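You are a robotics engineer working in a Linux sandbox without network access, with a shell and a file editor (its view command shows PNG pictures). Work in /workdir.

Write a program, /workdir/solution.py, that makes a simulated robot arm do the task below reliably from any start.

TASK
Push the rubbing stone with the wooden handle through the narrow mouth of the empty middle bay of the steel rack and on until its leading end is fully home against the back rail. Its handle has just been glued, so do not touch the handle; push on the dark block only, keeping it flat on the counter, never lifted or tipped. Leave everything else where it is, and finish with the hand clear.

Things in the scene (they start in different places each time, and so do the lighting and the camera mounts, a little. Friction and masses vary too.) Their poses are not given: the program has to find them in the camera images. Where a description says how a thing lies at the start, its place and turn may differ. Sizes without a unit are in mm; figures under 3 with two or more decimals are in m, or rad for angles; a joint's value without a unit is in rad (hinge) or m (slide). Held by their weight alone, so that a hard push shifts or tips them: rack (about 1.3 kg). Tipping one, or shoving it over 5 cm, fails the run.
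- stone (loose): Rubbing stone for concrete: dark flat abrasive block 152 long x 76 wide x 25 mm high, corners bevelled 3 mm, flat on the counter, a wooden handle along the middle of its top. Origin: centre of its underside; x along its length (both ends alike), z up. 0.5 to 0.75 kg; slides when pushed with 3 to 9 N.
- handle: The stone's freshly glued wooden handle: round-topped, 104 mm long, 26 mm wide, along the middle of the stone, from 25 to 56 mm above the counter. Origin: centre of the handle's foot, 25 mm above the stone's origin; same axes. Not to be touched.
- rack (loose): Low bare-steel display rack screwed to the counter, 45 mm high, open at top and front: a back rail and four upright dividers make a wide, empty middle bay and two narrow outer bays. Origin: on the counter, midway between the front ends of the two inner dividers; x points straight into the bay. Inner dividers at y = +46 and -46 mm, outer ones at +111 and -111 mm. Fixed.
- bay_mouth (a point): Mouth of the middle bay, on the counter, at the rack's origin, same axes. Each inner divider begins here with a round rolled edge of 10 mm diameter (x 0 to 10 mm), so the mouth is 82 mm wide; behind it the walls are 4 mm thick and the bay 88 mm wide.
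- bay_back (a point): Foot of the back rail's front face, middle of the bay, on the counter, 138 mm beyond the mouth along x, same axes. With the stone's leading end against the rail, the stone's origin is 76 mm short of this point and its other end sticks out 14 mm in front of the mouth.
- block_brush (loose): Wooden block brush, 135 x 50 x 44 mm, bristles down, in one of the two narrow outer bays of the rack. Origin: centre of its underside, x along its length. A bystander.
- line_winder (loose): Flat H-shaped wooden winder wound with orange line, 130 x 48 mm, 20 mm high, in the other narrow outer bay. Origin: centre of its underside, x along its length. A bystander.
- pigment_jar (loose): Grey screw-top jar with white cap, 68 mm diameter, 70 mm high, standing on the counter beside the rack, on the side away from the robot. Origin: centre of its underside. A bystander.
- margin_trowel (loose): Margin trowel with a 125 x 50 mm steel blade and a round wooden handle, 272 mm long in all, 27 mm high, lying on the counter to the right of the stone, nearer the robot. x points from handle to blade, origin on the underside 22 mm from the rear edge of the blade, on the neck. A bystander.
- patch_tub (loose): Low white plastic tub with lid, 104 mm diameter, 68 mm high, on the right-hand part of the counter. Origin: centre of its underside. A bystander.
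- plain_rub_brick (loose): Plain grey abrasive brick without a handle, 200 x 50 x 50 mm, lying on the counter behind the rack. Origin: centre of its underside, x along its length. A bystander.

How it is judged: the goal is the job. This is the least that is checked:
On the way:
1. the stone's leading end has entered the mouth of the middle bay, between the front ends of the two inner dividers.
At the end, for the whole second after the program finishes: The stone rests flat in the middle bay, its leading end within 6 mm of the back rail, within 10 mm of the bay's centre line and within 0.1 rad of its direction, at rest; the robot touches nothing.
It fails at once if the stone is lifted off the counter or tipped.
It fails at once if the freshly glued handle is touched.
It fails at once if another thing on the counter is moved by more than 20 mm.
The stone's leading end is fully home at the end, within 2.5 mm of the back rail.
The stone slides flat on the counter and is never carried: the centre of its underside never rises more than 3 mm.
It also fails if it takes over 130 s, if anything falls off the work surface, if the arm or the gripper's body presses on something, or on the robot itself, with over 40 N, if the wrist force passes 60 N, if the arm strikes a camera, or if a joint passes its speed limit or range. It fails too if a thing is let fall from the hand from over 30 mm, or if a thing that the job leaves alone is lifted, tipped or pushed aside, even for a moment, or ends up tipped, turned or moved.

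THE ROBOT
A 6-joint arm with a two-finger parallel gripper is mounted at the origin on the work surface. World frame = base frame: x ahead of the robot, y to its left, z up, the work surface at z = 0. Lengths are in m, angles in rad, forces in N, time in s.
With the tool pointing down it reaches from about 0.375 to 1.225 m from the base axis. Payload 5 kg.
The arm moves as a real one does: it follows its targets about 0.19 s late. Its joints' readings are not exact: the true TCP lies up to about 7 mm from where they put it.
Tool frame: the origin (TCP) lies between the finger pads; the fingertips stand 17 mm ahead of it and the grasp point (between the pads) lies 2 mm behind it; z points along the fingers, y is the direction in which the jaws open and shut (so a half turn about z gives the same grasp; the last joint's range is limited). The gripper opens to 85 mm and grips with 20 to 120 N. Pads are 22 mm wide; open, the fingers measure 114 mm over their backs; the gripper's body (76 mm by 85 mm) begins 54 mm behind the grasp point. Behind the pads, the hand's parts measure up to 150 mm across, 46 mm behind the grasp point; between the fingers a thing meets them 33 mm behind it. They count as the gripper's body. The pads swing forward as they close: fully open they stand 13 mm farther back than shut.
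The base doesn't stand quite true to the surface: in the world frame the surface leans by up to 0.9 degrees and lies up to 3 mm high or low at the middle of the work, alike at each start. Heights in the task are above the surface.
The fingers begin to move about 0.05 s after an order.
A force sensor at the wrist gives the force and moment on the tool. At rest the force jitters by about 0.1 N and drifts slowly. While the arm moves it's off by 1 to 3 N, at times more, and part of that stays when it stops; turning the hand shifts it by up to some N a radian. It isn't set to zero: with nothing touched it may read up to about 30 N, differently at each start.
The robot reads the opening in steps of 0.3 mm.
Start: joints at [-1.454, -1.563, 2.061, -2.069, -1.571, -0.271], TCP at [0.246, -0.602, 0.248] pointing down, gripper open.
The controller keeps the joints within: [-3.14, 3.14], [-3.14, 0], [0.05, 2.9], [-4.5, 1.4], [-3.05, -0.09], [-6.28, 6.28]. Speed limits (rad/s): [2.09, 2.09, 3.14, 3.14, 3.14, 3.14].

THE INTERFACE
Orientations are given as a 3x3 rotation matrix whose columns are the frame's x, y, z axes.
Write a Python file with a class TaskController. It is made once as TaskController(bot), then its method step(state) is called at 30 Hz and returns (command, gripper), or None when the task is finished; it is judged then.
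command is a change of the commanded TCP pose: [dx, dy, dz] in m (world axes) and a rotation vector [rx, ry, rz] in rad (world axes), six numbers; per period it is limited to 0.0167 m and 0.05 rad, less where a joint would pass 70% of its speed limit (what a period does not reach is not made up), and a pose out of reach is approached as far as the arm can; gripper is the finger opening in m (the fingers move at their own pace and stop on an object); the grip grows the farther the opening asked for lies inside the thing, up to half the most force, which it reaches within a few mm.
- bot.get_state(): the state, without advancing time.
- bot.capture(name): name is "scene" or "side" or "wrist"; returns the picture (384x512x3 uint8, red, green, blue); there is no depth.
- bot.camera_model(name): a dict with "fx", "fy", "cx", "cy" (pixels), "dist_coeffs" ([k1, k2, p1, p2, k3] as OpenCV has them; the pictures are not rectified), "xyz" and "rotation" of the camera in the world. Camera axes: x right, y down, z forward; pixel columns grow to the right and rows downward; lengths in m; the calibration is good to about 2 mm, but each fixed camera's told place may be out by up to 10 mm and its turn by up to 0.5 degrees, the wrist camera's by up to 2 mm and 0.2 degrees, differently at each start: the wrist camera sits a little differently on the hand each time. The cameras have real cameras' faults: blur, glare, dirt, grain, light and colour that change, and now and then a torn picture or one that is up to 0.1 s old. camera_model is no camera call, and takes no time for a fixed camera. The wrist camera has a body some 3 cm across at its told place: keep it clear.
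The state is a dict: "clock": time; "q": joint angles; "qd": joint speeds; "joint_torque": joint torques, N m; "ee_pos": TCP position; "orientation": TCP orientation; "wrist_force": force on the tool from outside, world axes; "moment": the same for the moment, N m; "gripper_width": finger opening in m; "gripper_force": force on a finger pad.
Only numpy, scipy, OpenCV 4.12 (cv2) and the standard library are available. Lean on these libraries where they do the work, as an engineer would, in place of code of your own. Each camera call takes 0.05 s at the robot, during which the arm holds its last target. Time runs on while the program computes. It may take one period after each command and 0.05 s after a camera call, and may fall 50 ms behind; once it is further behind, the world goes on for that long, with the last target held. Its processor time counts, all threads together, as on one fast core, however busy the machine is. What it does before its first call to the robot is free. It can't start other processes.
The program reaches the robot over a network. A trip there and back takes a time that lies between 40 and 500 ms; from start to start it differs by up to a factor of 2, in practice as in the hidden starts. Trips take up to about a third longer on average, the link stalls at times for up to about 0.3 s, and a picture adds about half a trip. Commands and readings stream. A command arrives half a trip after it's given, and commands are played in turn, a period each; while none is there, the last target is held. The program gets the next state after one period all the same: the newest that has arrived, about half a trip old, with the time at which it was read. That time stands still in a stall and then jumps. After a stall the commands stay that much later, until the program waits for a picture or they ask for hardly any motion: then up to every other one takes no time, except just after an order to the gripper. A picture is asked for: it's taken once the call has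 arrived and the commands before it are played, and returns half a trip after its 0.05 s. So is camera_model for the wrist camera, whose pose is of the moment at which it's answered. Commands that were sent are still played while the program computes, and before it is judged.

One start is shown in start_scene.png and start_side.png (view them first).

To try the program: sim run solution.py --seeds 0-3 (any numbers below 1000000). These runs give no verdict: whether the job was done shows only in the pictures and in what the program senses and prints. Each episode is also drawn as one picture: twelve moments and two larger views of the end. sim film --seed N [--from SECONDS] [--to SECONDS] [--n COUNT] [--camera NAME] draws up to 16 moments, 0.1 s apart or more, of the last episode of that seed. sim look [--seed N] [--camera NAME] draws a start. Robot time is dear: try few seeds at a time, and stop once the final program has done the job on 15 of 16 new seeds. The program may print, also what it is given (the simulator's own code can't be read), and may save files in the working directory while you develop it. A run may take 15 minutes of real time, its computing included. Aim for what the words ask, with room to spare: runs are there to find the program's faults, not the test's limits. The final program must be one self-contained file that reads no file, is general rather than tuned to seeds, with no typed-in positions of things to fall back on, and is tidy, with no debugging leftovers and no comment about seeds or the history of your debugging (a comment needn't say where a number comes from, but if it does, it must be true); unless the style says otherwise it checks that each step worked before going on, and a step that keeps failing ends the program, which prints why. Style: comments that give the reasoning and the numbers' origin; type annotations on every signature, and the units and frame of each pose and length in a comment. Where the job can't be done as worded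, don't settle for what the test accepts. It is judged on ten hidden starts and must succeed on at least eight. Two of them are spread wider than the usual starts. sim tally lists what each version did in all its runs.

View /workdir/start_scene.png

View /workdir/start_side.png

```bash
cd /workdir; ls -la; sim --help; sim run --help; sim look --help; sim film --help; nproc; python3 -V
```

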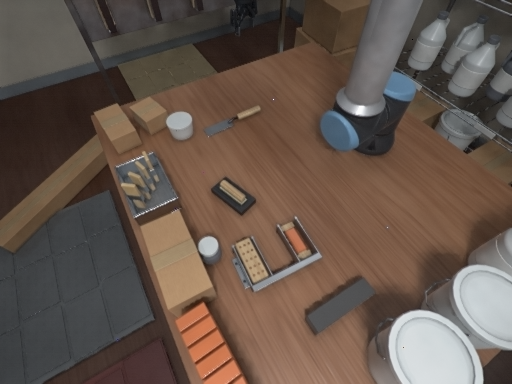

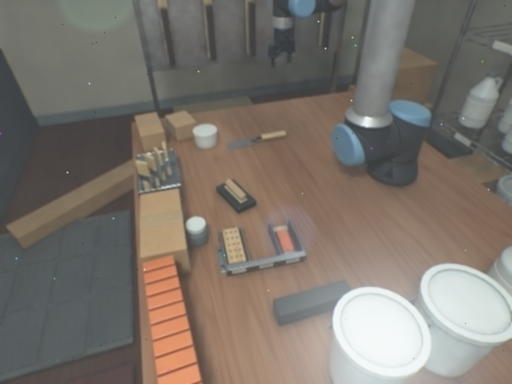

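```text
total 452
drwxr-xr-x  3 agent agent   4096 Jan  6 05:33 .
drwxr-xr-x 23 root  root    4096 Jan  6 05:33 ..
drwxr-xr-x  2 agent agent   4096 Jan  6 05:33 pics
-rw-r--r--  1 agent agent 253235 Jan  1  1970 start_scene.png
-rw-r--r--  1 agent agent 192956 Jan  1  1970 start_side.png
usage: sim [-h] {run,look,film,tally} ...

positional arguments:
  {run,look,film,tally}

options:
  -h, --help            show this help message and exit
usage: sim run [-h] [--seeds SEEDS] [--film] program

positional arguments:
  program

options:
  -h, --help     show this help message and exit
  --seeds SEEDS
  --film
usage: sim look [-h] [--seed SEED] [--camera CAMERA]

options:
  -h, --help       show this help message and exit
  --seed SEED
  --camera CAMERA
usage: sim film [-h] [--seed SEED] [--from START] [--to STOP] [--n N]
                [--camera CAMERA]

options:
  -h, --help       show this help message and exit
  --seed SEED
  --from START
  --to STOP
  --n N
  --camera CAMERA
4
Python 3.13.15
```

```bash
cd /workdir; for s in 1 2 3 4 5 6; do sim look --seed $s --camera scene; done; sim look --seed 1 --camera wrist; ls pics; cat > probe.py <<'E'
import numpy as np, cv2
class TaskController:
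    def __init__(s,bot):
        s.bot=bot
        np.set_printoptions(precision=4,suppress=True)
        print(bot.get_state())
        for n in ['scene','side','wrist']:
            print(n,bot.camera_model(n))
    def step(s,st):
        return None
E
sim run probe.py --seeds 0; python3 -c "import matplotlib; print('mpl')"
```

```text
picture: /workdir/pics/look_1.png
picture: /workdir/pics/look_2.png
picture: /workdir/pics/look_3.png
picture: /workdir/pics/look_4.png
picture: /workdir/pics/look_5.png
picture: /workdir/pics/look_6.png
picture: /workdir/pics/look_7.png
look_1.png
look_2.png
look_3.png
look_4.png
look_5.png
look_6.png
look_7.png
seed 0: ran (1.72 s)
  peaks (forces smoothed over 0.04 s; joint_speed as a share of its limit): {'wrist_N': 0.02, 'joint_speed': 0.0}
  printed:
    {'clock': 0.0, 'q': array([-1.454 , -1.5633,  2.0612, -2.0688, -1.5708, -0.271 ]), 'qd': array([ 0.0007, -0.0005, -0.0025, -0.0002, -0.0028,  0.    ]), 'joint_torque': array([ -0.2825, -41.7768, -41.4207,  -4.1129,   0.0052,   0.0013]), 'ee_pos': array([ 0.2458, -0.6018,  0.2483]), 'orientation': array([[ 0.3782, -0.9257,  0.    ],
           [-0.9257, -0.3782, -0.0001],
           [ 0.0001,  0.    , -1.    ]]), 'wrist_force': array([  7.9227,  15.1897, -25.4404]), 'moment': array([ 0.4822, -0.0244,  0.1368]), 'gripper_force': 0.0, 'gripper_width': 0.08526}
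    scene {'fx': 278.93333333333334, 'fy': 278.93333333333334, 'cx': 255.76666666666668, 'cy': 191.76666666666668, 'dist_coeffs': array([0., 0., 0., 0., 0.]), 'xyz': array([0.8056, 0.489 , 0.8448]), 'rotation': array([[-0.8922,  0.37  , -0.2589],
           [ 0.4514,  0.7472, -0.4878],
           [ 0.0129, -0.552 , -0.8337]])}
    side {'fx': 340.704, 'fy': 340.704, 'cx': 255.5, 'cy': 191.5, 'dist_coeffs': array([-0.05,  0.06,  0.  ,  0.  ,  0.  ]), 'xyz': array([0.8089, 0.8459, 0.7781]), 'rotation': array([[-0.9677,  0.1459, -0.2054],
           [ 0.251 ,  0.6273, -0.7372],
           [ 0.0212, -0.7649, -0.6437]])}
    wrist {'fx': 338.34666666666664, 'fy': 338.34666666666664, 'cx': 255.17999999999998, 'cy': 186.59333333333333, 'dist_coeffs': array([0.0232, 0.    , 0.    , 0.    , 0.    ]), 'xyz': array([ 0.2668, -0.6744,  0.3743]), 'rotation': array([[-0.926 , -0.3612, -0.11  ],
           [-0.3776,  0.8853,  0.2714],
           [-0.0007,  0.2929, -0.9561]])}
1 run
Traceback (most recent call last):
  File "<string>", line 1, in <module>
    import matplotlib; print('mpl')
    ^^^^^^^^^^^^^^^^^
ModuleNotFoundError: No module named 'matplotlib'
```

```bash
cd /workdir; python3 -c "
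import cv2,numpy as np
I=[cv2.imread(f'pics/look_{i}.png') for i in range(1,8)]
print([i.shape for i in I])
cv2.imwrite('m.png',np.vstack([np.hstack(I[:3]),np.hstack(I[3:6])]))"; ls pics
```

View /workdir/m.png

View /workdir/pics/look_7.png

```text
[(384, 512, 3), (384, 512, 3), (384, 512, 3), (384, 512, 3), (384, 512, 3), (384, 512, 3), (384, 512, 3)]
look_1.png
look_2.png
look_3.png
look_4.png
look_5.png
look_6.png
look_7.png
```

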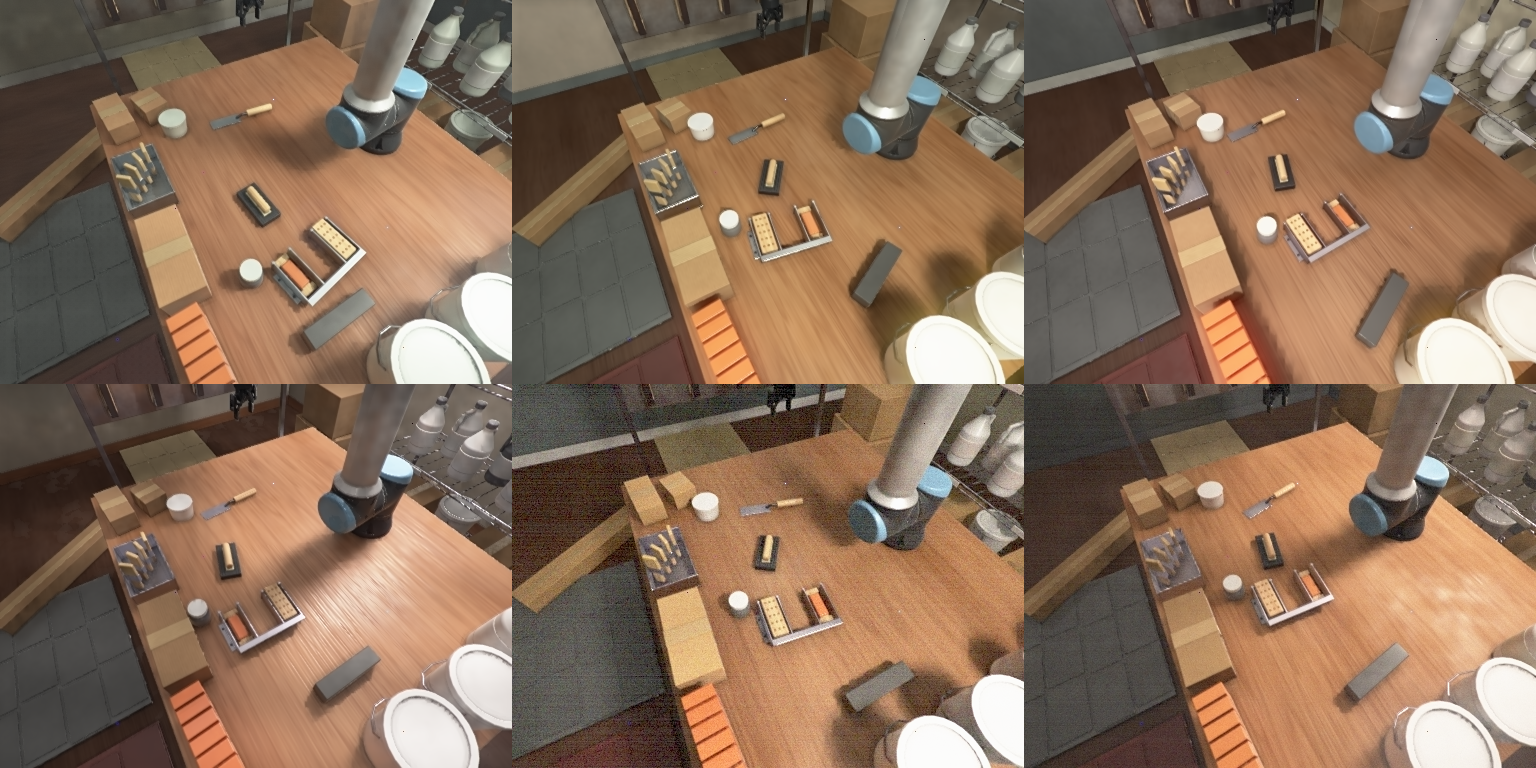

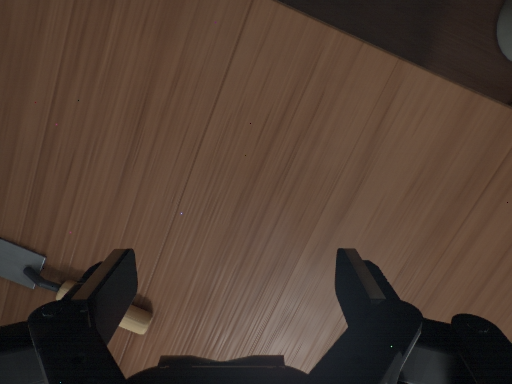

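```bash
cd /workdir; for s in 0 7 8 9 10 11 12 13 14 15 16 17 18 19 20 21 22 23; do sim look --seed $s --camera scene >/dev/null; done; cat > top.py <<'E'
import cv2,numpy as np
R=np.array([[-0.8922,  0.37  , -0.2589],[ 0.4514,  0.7472, -0.4878],[ 0.0129, -0.552 , -0.8337]]);t=np.array([0.8056, 0.489 , 0.8448])
X,Y=np.meshgrid(np.arange(0.4,1.04,.0025),np.arange(0.45,-0.45,-.0025))
P=(np.stack([X,Y,0*X+.025],-1)-t)@R
u=(278.93*P[...,0]/P[...,2]+255.77).astype('f4');v=(278.93*P[...,1]/P[...,2]+191.77).astype('f4')
I=[cv2.remap(cv2.imread(f'pics/look_{i}.png'),u,v,1) for i in list(range(1,7))+list(range(8,26))]
cv2.imwrite('m.png',np.vstack([np.hstack(I[i:i+8]) for i in (0,8,16)]))
E
python3 top.py
```

View /workdir/m.png

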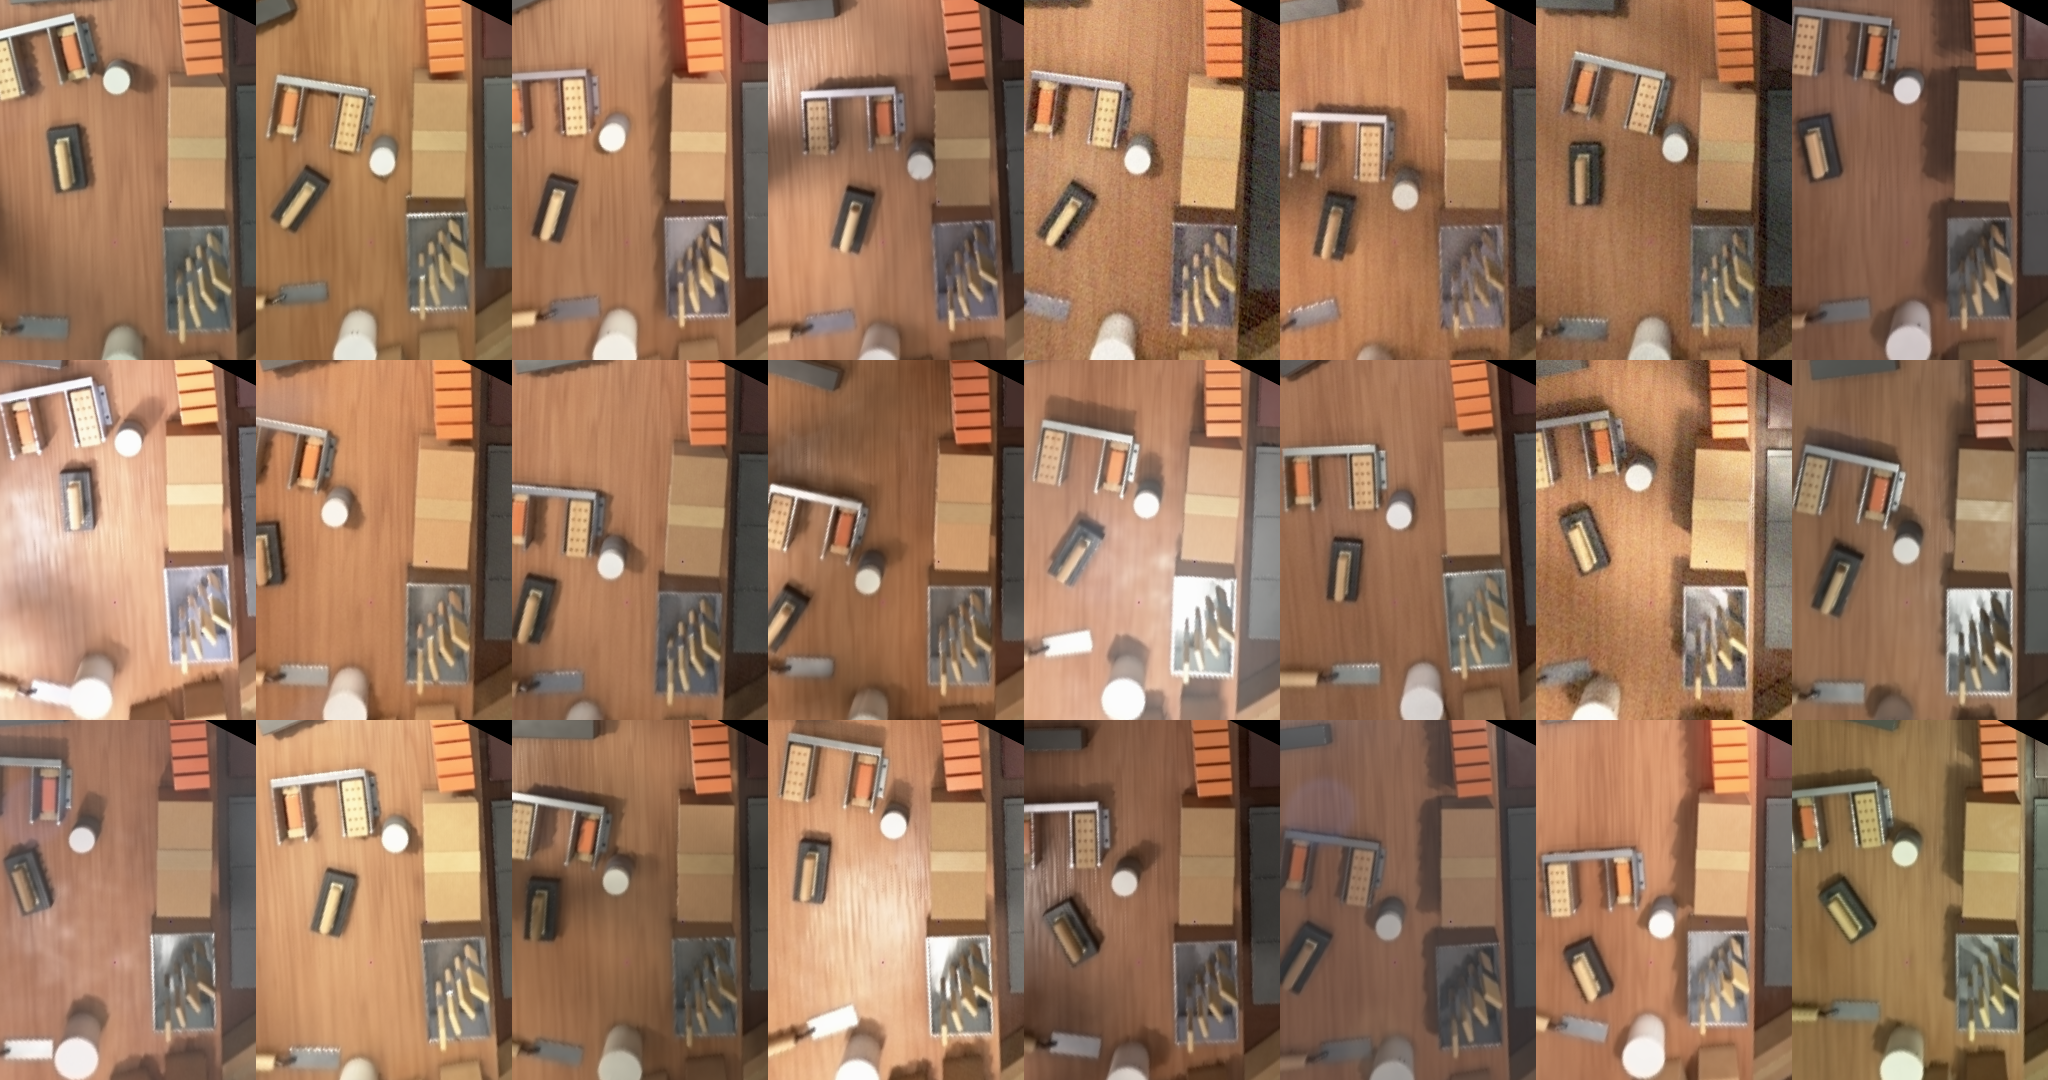

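```bash
cd /workdir; mkdir -p data; cat > probe.py <<'E'
import numpy as np, cv2, pickle, time
from scipy.spatial.transform import Rotation as Ro
def top(img,m,x0,x1,y0,y1,z,res):
    X,Y=np.meshgrid(np.arange(x0,x1,res),np.arange(y0,y1,res))
    P=(np.stack([X,Y,0*X+z],-1)-m['xyz'])@m['rotation']
    u=(m['fx']*P[...,0]/P[...,2]+m['cx']).astype('f4');v=(m['fy']*P[...,1]/P[...,2]+m['cy']).astype('f4')
    return cv2.remap(img,u,v,1)
def find(img,m):
    T=np.log(top(img,m,.25,.85,-.35,.4,.025,.004)[...,0].astype('f4')+10)
    best=(-1,)
    g=np.arange(-26,27)*4.;X,Y=np.meshgrid(g,g)
    for a in np.radians(np.arange(0,180,7.5)):
        x=abs(X*np.cos(a)+Y*np.sin(a));y=abs(-X*np.sin(a)+Y*np.cos(a))
        t=(1-((x<78)&(y<40))+.8*((x<52)&(y<13))).astype('f4')
        r=cv2.matchTemplate(T,t,cv2.TM_CCOEFF_NORMED);_,s,_,l=cv2.minMaxLoc(r)
        if s>best[0]: best=(s,.25+(l[0]+26)*.004,-.35+(l[1]+26)*.004,a)
    return best
def down(yaw,tilt=0):
    return Ro.from_euler('z',yaw).as_matrix()@Ro.from_euler('y',-tilt).as_matrix()@np.diag([1,-1,-1.])
class TaskController:
    def __init__(s,bot):
        s.bot=bot; st=bot.get_state(); s.p=st['ee_pos'].copy(); s.R=st['orientation'].copy(); s.g=s.run(); s.w=.085; s.D=[]
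    def step(s,st):
        s.st=st
        c=next(s.g,None)
        return None if c is None else (c,s.w)
    def move(s,p,R):
        d=np.array(p)-s.p; r=Ro.from_matrix(R@s.R.T).as_rotvec()
        n=int(max(np.linalg.norm(d)/.011*1.5,np.linalg.norm(r)/.04*1.5,12))
        u=np.linspace(0,1,n+1);u=np.diff(3*u*u-2*u**3)
        for k in u: yield np.r_[d,r]*k
        s.p=np.array(p);s.R=R
        for k in range(25): yield np.zeros(6)
    def snap(s,n):
        t=s.bot.get_state()['clock']
        im=s.bot.capture(n);m=s.bot.camera_model(n);st=s.bot.get_state();s.D.append((n,im,m,st))
        print(n,t,st['clock'],st['ee_pos'].round(4),s.p.round(4),st['q'].round(2),st['wrist_force'].round(1))
        return im,m
    def run(s):
        im,m=s.snap('scene');s.snap('side')
        sc,x,y,a=find(im,m);print(sc,x,y,a)
        yield from s.move([.4,-.35,.3],down(0.2))
        s.w=.045
        for dx,dy,z in [(0,.1,.36),(0,0,.2),(0,.06,.16),(0,.17,.14),(0.05,.15,.12),(0,-.04,.1),(0,-.1,.08)]:
            yield from s.move([x+dx,y+dy,z],down(np.pi/2,.3 if z>.3 else 0))
            s.snap('wrist')
        pickle.dump(s.D,open(f'data/p_{int(x*1000)}_{int(y*1000)}.pk','wb'))
E
sim run probe.py --seeds 0; sim run probe.py --seeds 5;sim run probe.py --seeds 8; ls data pics
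```

```text
seed 0: ran (24.41 s)
  peaks (forces smoothed over 0.04 s; joint_speed as a share of its limit): {'wrist_N': 1.75, 'joint_speed': 0.29}
  printed:
    scene 0.0 0.4833 [ 0.2458 -0.6018  0.2483] [ 0.2458 -0.6018  0.2483] [-1.45 -1.56  2.06 -2.07 -1.57 -0.27] [  7.9  15.1 -25.5]
    side 0.4833 1.1833 [ 0.2458 -0.6018  0.2483] [ 0.2458 -0.6018  0.2483] [-1.45 -1.56  2.06 -2.07 -1.57 -0.27] [  8.   15.1 -25.5]
    0.6805828213691711 0.522 0.018000000000000016 1.5707963267948966
    wrist 6.7583 7.8917 [0.522 0.118 0.36 ] [0.522 0.118 0.36 ] [-0.27 -1.87  2.11 -1.73 -1.28 -1.85] [  3.5   5.7 -27.1]
    wrist 9.5833 10.6667 [0.522 0.018 0.2  ] [0.522 0.018 0.2  ] [-0.31 -1.74  2.32 -2.15 -1.57 -1.88] [  3.7   4.6 -25.5]
    wrist 11.8583 12.9417 [0.522 0.078 0.16 ] [0.522 0.078 0.16 ] [-0.19 -1.68  2.36 -2.25 -1.57 -1.76] [  4.1   4.9 -25.8]
    wrist 14.2667 15.3167 [0.522 0.188 0.14 ] [0.522 0.188 0.14 ] [ 0.03 -1.6   2.33 -2.3  -1.57 -1.54] [  3.6   4.7 -25.5]
    wrist 16.5333 17.6333 [0.572 0.168 0.12 ] [0.572 0.168 0.12 ] [-0.01 -1.5   2.28 -2.35 -1.57 -1.58] [  3.8   5.2 -25.9]
    wrist 19.325 20.4167 [ 0.522 -0.022  0.1  ] [ 0.522 -0.022  0.1  ] [-0.38 -1.59  2.42 -2.4  -1.57 -1.95] [  3.7   5.2 -25.6]
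    wrist 21.6667 22.9167 [ 0.522 -0.082  0.08 ] [ 0.522 -0.082  0.08 ] [-0.49 -1.54  2.43 -2.45 -1.57 -2.06] [  3.9   5.4 -25.6]
seed 0 drawn, picture: /workdir/pics/film_2_0.png
1 run
seed 5: ran (23.66 s)
  peaks (forces smoothed over 0.04 s; joint_speed as a share of its limit): {'wrist_N': 1.82, 'joint_speed': 0.28}
  printed:
    scene 0.0 0.5417 [ 0.2458 -0.6018  0.2483] [ 0.2458 -0.6018  0.2483] [-1.45 -1.56  2.06 -2.07 -1.57 -0.27] [  3.4 -17.9  -3.5]
    side 0.5417 1.15 [ 0.2458 -0.6018  0.2483] [ 0.2458 -0.6018  0.2483] [-1.45 -1.56  2.06 -2.07 -1.57 -0.27] [  3.4 -18.   -3.5]
    0.7695660591125488 0.538 -0.10599999999999998 1.0471975511965976
    wrist 6.25 7.3417 [ 0.538 -0.006  0.36 ] [ 0.538 -0.006  0.36 ] [-0.48 -1.83  2.07 -1.67 -1.31 -2.07] [  4.2 -23.6  -4.5]
    wrist 9.025 10.1417 [ 0.538 -0.106  0.2  ] [ 0.538 -0.106  0.2  ] [-0.52 -1.69  2.28 -2.16 -1.57 -2.09] [  4.5 -22.2  -3.2]
    wrist 11.3917 12.4 [ 0.538 -0.046  0.16 ] [ 0.538 -0.046  0.16 ] [-0.41 -1.66  2.34 -2.25 -1.57 -1.98] [  4.4 -22.3  -3.6]
    wrist 13.7583 14.7917 [0.538 0.064 0.14 ] [0.538 0.064 0.14 ] [-0.21 -1.62  2.35 -2.3  -1.57 -1.78] [  4.3 -22.6  -3.4]
    wrist 16.0 17.0583 [0.588 0.044 0.12 ] [0.588 0.044 0.12 ] [-0.22 -1.51  2.29 -2.35 -1.57 -1.8 ] [  4.2 -22.6  -3.6]
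    wrist 18.775 19.8667 [ 0.538 -0.146  0.1  ] [ 0.538 -0.146  0.1  ] [-0.58 -1.53  2.36 -2.4  -1.57 -2.15] [  4.3 -22.6  -3.2]
    wrist 21.1 22.1333 [ 0.538 -0.206  0.08 ] [ 0.538 -0.206  0.08 ] [-0.67 -1.47  2.34 -2.44 -1.57 -2.24] [  4.6 -22.7  -3.3]
seed 5 drawn, picture: /workdir/pics/film_3_5.png
1 run
seed 8: ran (24.47 s)
  peaks (forces smoothed over 0.04 s; joint_speed as a share of its limit): {'wrist_N': 1.75, 'joint_speed': 0.28}
  printed:
    scene 0.0 0.4917 [ 0.2458 -0.6018  0.2483] [ 0.2458 -0.6018  0.2483] [-1.45 -1.56  2.06 -2.07 -1.57 -0.27] [-0.3  0.7 12.9]
    side 0.4917 1.175 [ 0.2458 -0.6018  0.2483] [ 0.2458 -0.6018  0.2483] [-1.45 -1.56  2.06 -2.07 -1.57 -0.27] [-0.2  0.6 12.8]
    0.6299223303794861 0.602 0.08200000000000002 1.5707963267948966
    wrist 7.175 8.1667 [0.602 0.182 0.36 ] [0.602 0.182 0.36 ] [-0.12 -1.7   1.99 -1.82 -1.27 -1.7 ] [ 5.7  6.3 13.6]
    wrist 9.8 10.8917 [0.602 0.082 0.2  ] [0.602 0.082 0.2  ] [-0.16 -1.59  2.18 -2.17 -1.57 -1.73] [ 5.7  7.  13. ]
    wrist 12.125 13.2333 [0.602 0.142 0.16 ] [0.602 0.142 0.16 ] [-0.05 -1.52  2.2  -2.25 -1.57 -1.62] [ 6.   6.8 13. ]
    wrist 14.55 15.5417 [0.602 0.252 0.14 ] [0.602 0.252 0.14 ] [ 0.13 -1.44  2.16 -2.29 -1.57 -1.44] [ 6.1  7.  12.6]
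    wrist 16.7333 17.8 [0.652 0.232 0.12 ] [0.652 0.232 0.12 ] [ 0.09 -1.36  2.1  -2.32 -1.57 -1.48] [ 5.7  7.  12.8]
    wrist 19.525 20.7417 [0.602 0.042 0.1  ] [0.602 0.042 0.1  ] [-0.22 -1.46  2.28 -2.39 -1.57 -1.79] [ 5.6  7.3 12.9]
    wrist 21.9 22.9167 [ 0.602 -0.018  0.08 ] [ 0.602 -0.018  0.08 ] [-0.32 -1.43  2.29 -2.44 -1.57 -1.89] [ 5.4  6.5 13. ]
seed 8 drawn, picture: /workdir/pics/film_4_8.png
1 run
data:
p_522_18.pk
p_538_-105.pk
p_602_82.pk

pics:
film_2_0.png
film_3_5.png
film_4_8.png
look_1.png
look_10.png
look_11.png
look_12.png
look_13.png
look_14.png
look_15.png
look_16.png
look_17.png
look_18.png
look_19.png
look_2.png
look_20.png
look_21.png
look_22.png
look_23.png
look_24.png
look_25.png
look_3.png
look_4.png
look_5.png
look_6.png
look_7.png
look_8.png
look_9.png
```

```bash
cd /workdir; python3 -c "
import cv2,numpy as np,pickle,glob
rows=[]
for f in sorted(glob.glob('data/p_*')):
    D=pickle.load(open(f,'rb'))
    rows.append(np.hstack([D[i][1][...,::-1] for i in (2,3,5,8)]))
    for d in D[2:4]:
        R=d[3]['orientation'];print(R.T@(d[2]['xyz']-d[3]['ee_pos']),(R.T@d[2]['rotation']).round(4).tolist())
cv2.imwrite('m.png',np.vstack(rows))
D=pickle.load(open('data/p_522_18.pk','rb'))
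cv2.imwrite('m2.png',cv2.resize(np.vstack([np.hstack([D[i][1][...,::-1] for i in j]) for j in ((4,5),(6,7))]),None,fx=2,fy=2,interpolation=cv2.INTER_CUBIC))
"
```

View /workdir/m.png

View /workdir/m2.png

```text
[ 0.07516246  0.00805831 -0.12593757] [[-0.0006, -0.9561, -0.293], [1.0, -0.0004, -0.0008], [0.0007, -0.293, 0.9561]]
[ 0.07516368  0.00805841 -0.12593862] [[-0.0006, -0.9561, -0.293], [1.0, -0.0004, -0.0008], [0.0007, -0.293, 0.9561]]
[ 0.07516594  0.00805931 -0.12593636] [[-0.0006, -0.9561, -0.293], [1.0, -0.0004, -0.0008], [0.0007, -0.293, 0.9561]]
[ 0.07516502  0.00805794 -0.12593334] [[-0.0006, -0.9561, -0.293], [1.0, -0.0004, -0.0008], [0.0007, -0.293, 0.9561]]
[ 0.0751675   0.00805812 -0.12593335] [[-0.0006, -0.9561, -0.293], [1.0, -0.0004, -0.0008], [0.0007, -0.293, 0.9561]]
[ 0.07516547  0.00805909 -0.12593337] [[-0.0006, -0.9561, -0.293], [1.0, -0.0004, -0.0008], [0.0007, -0.293, 0.9561]]
```

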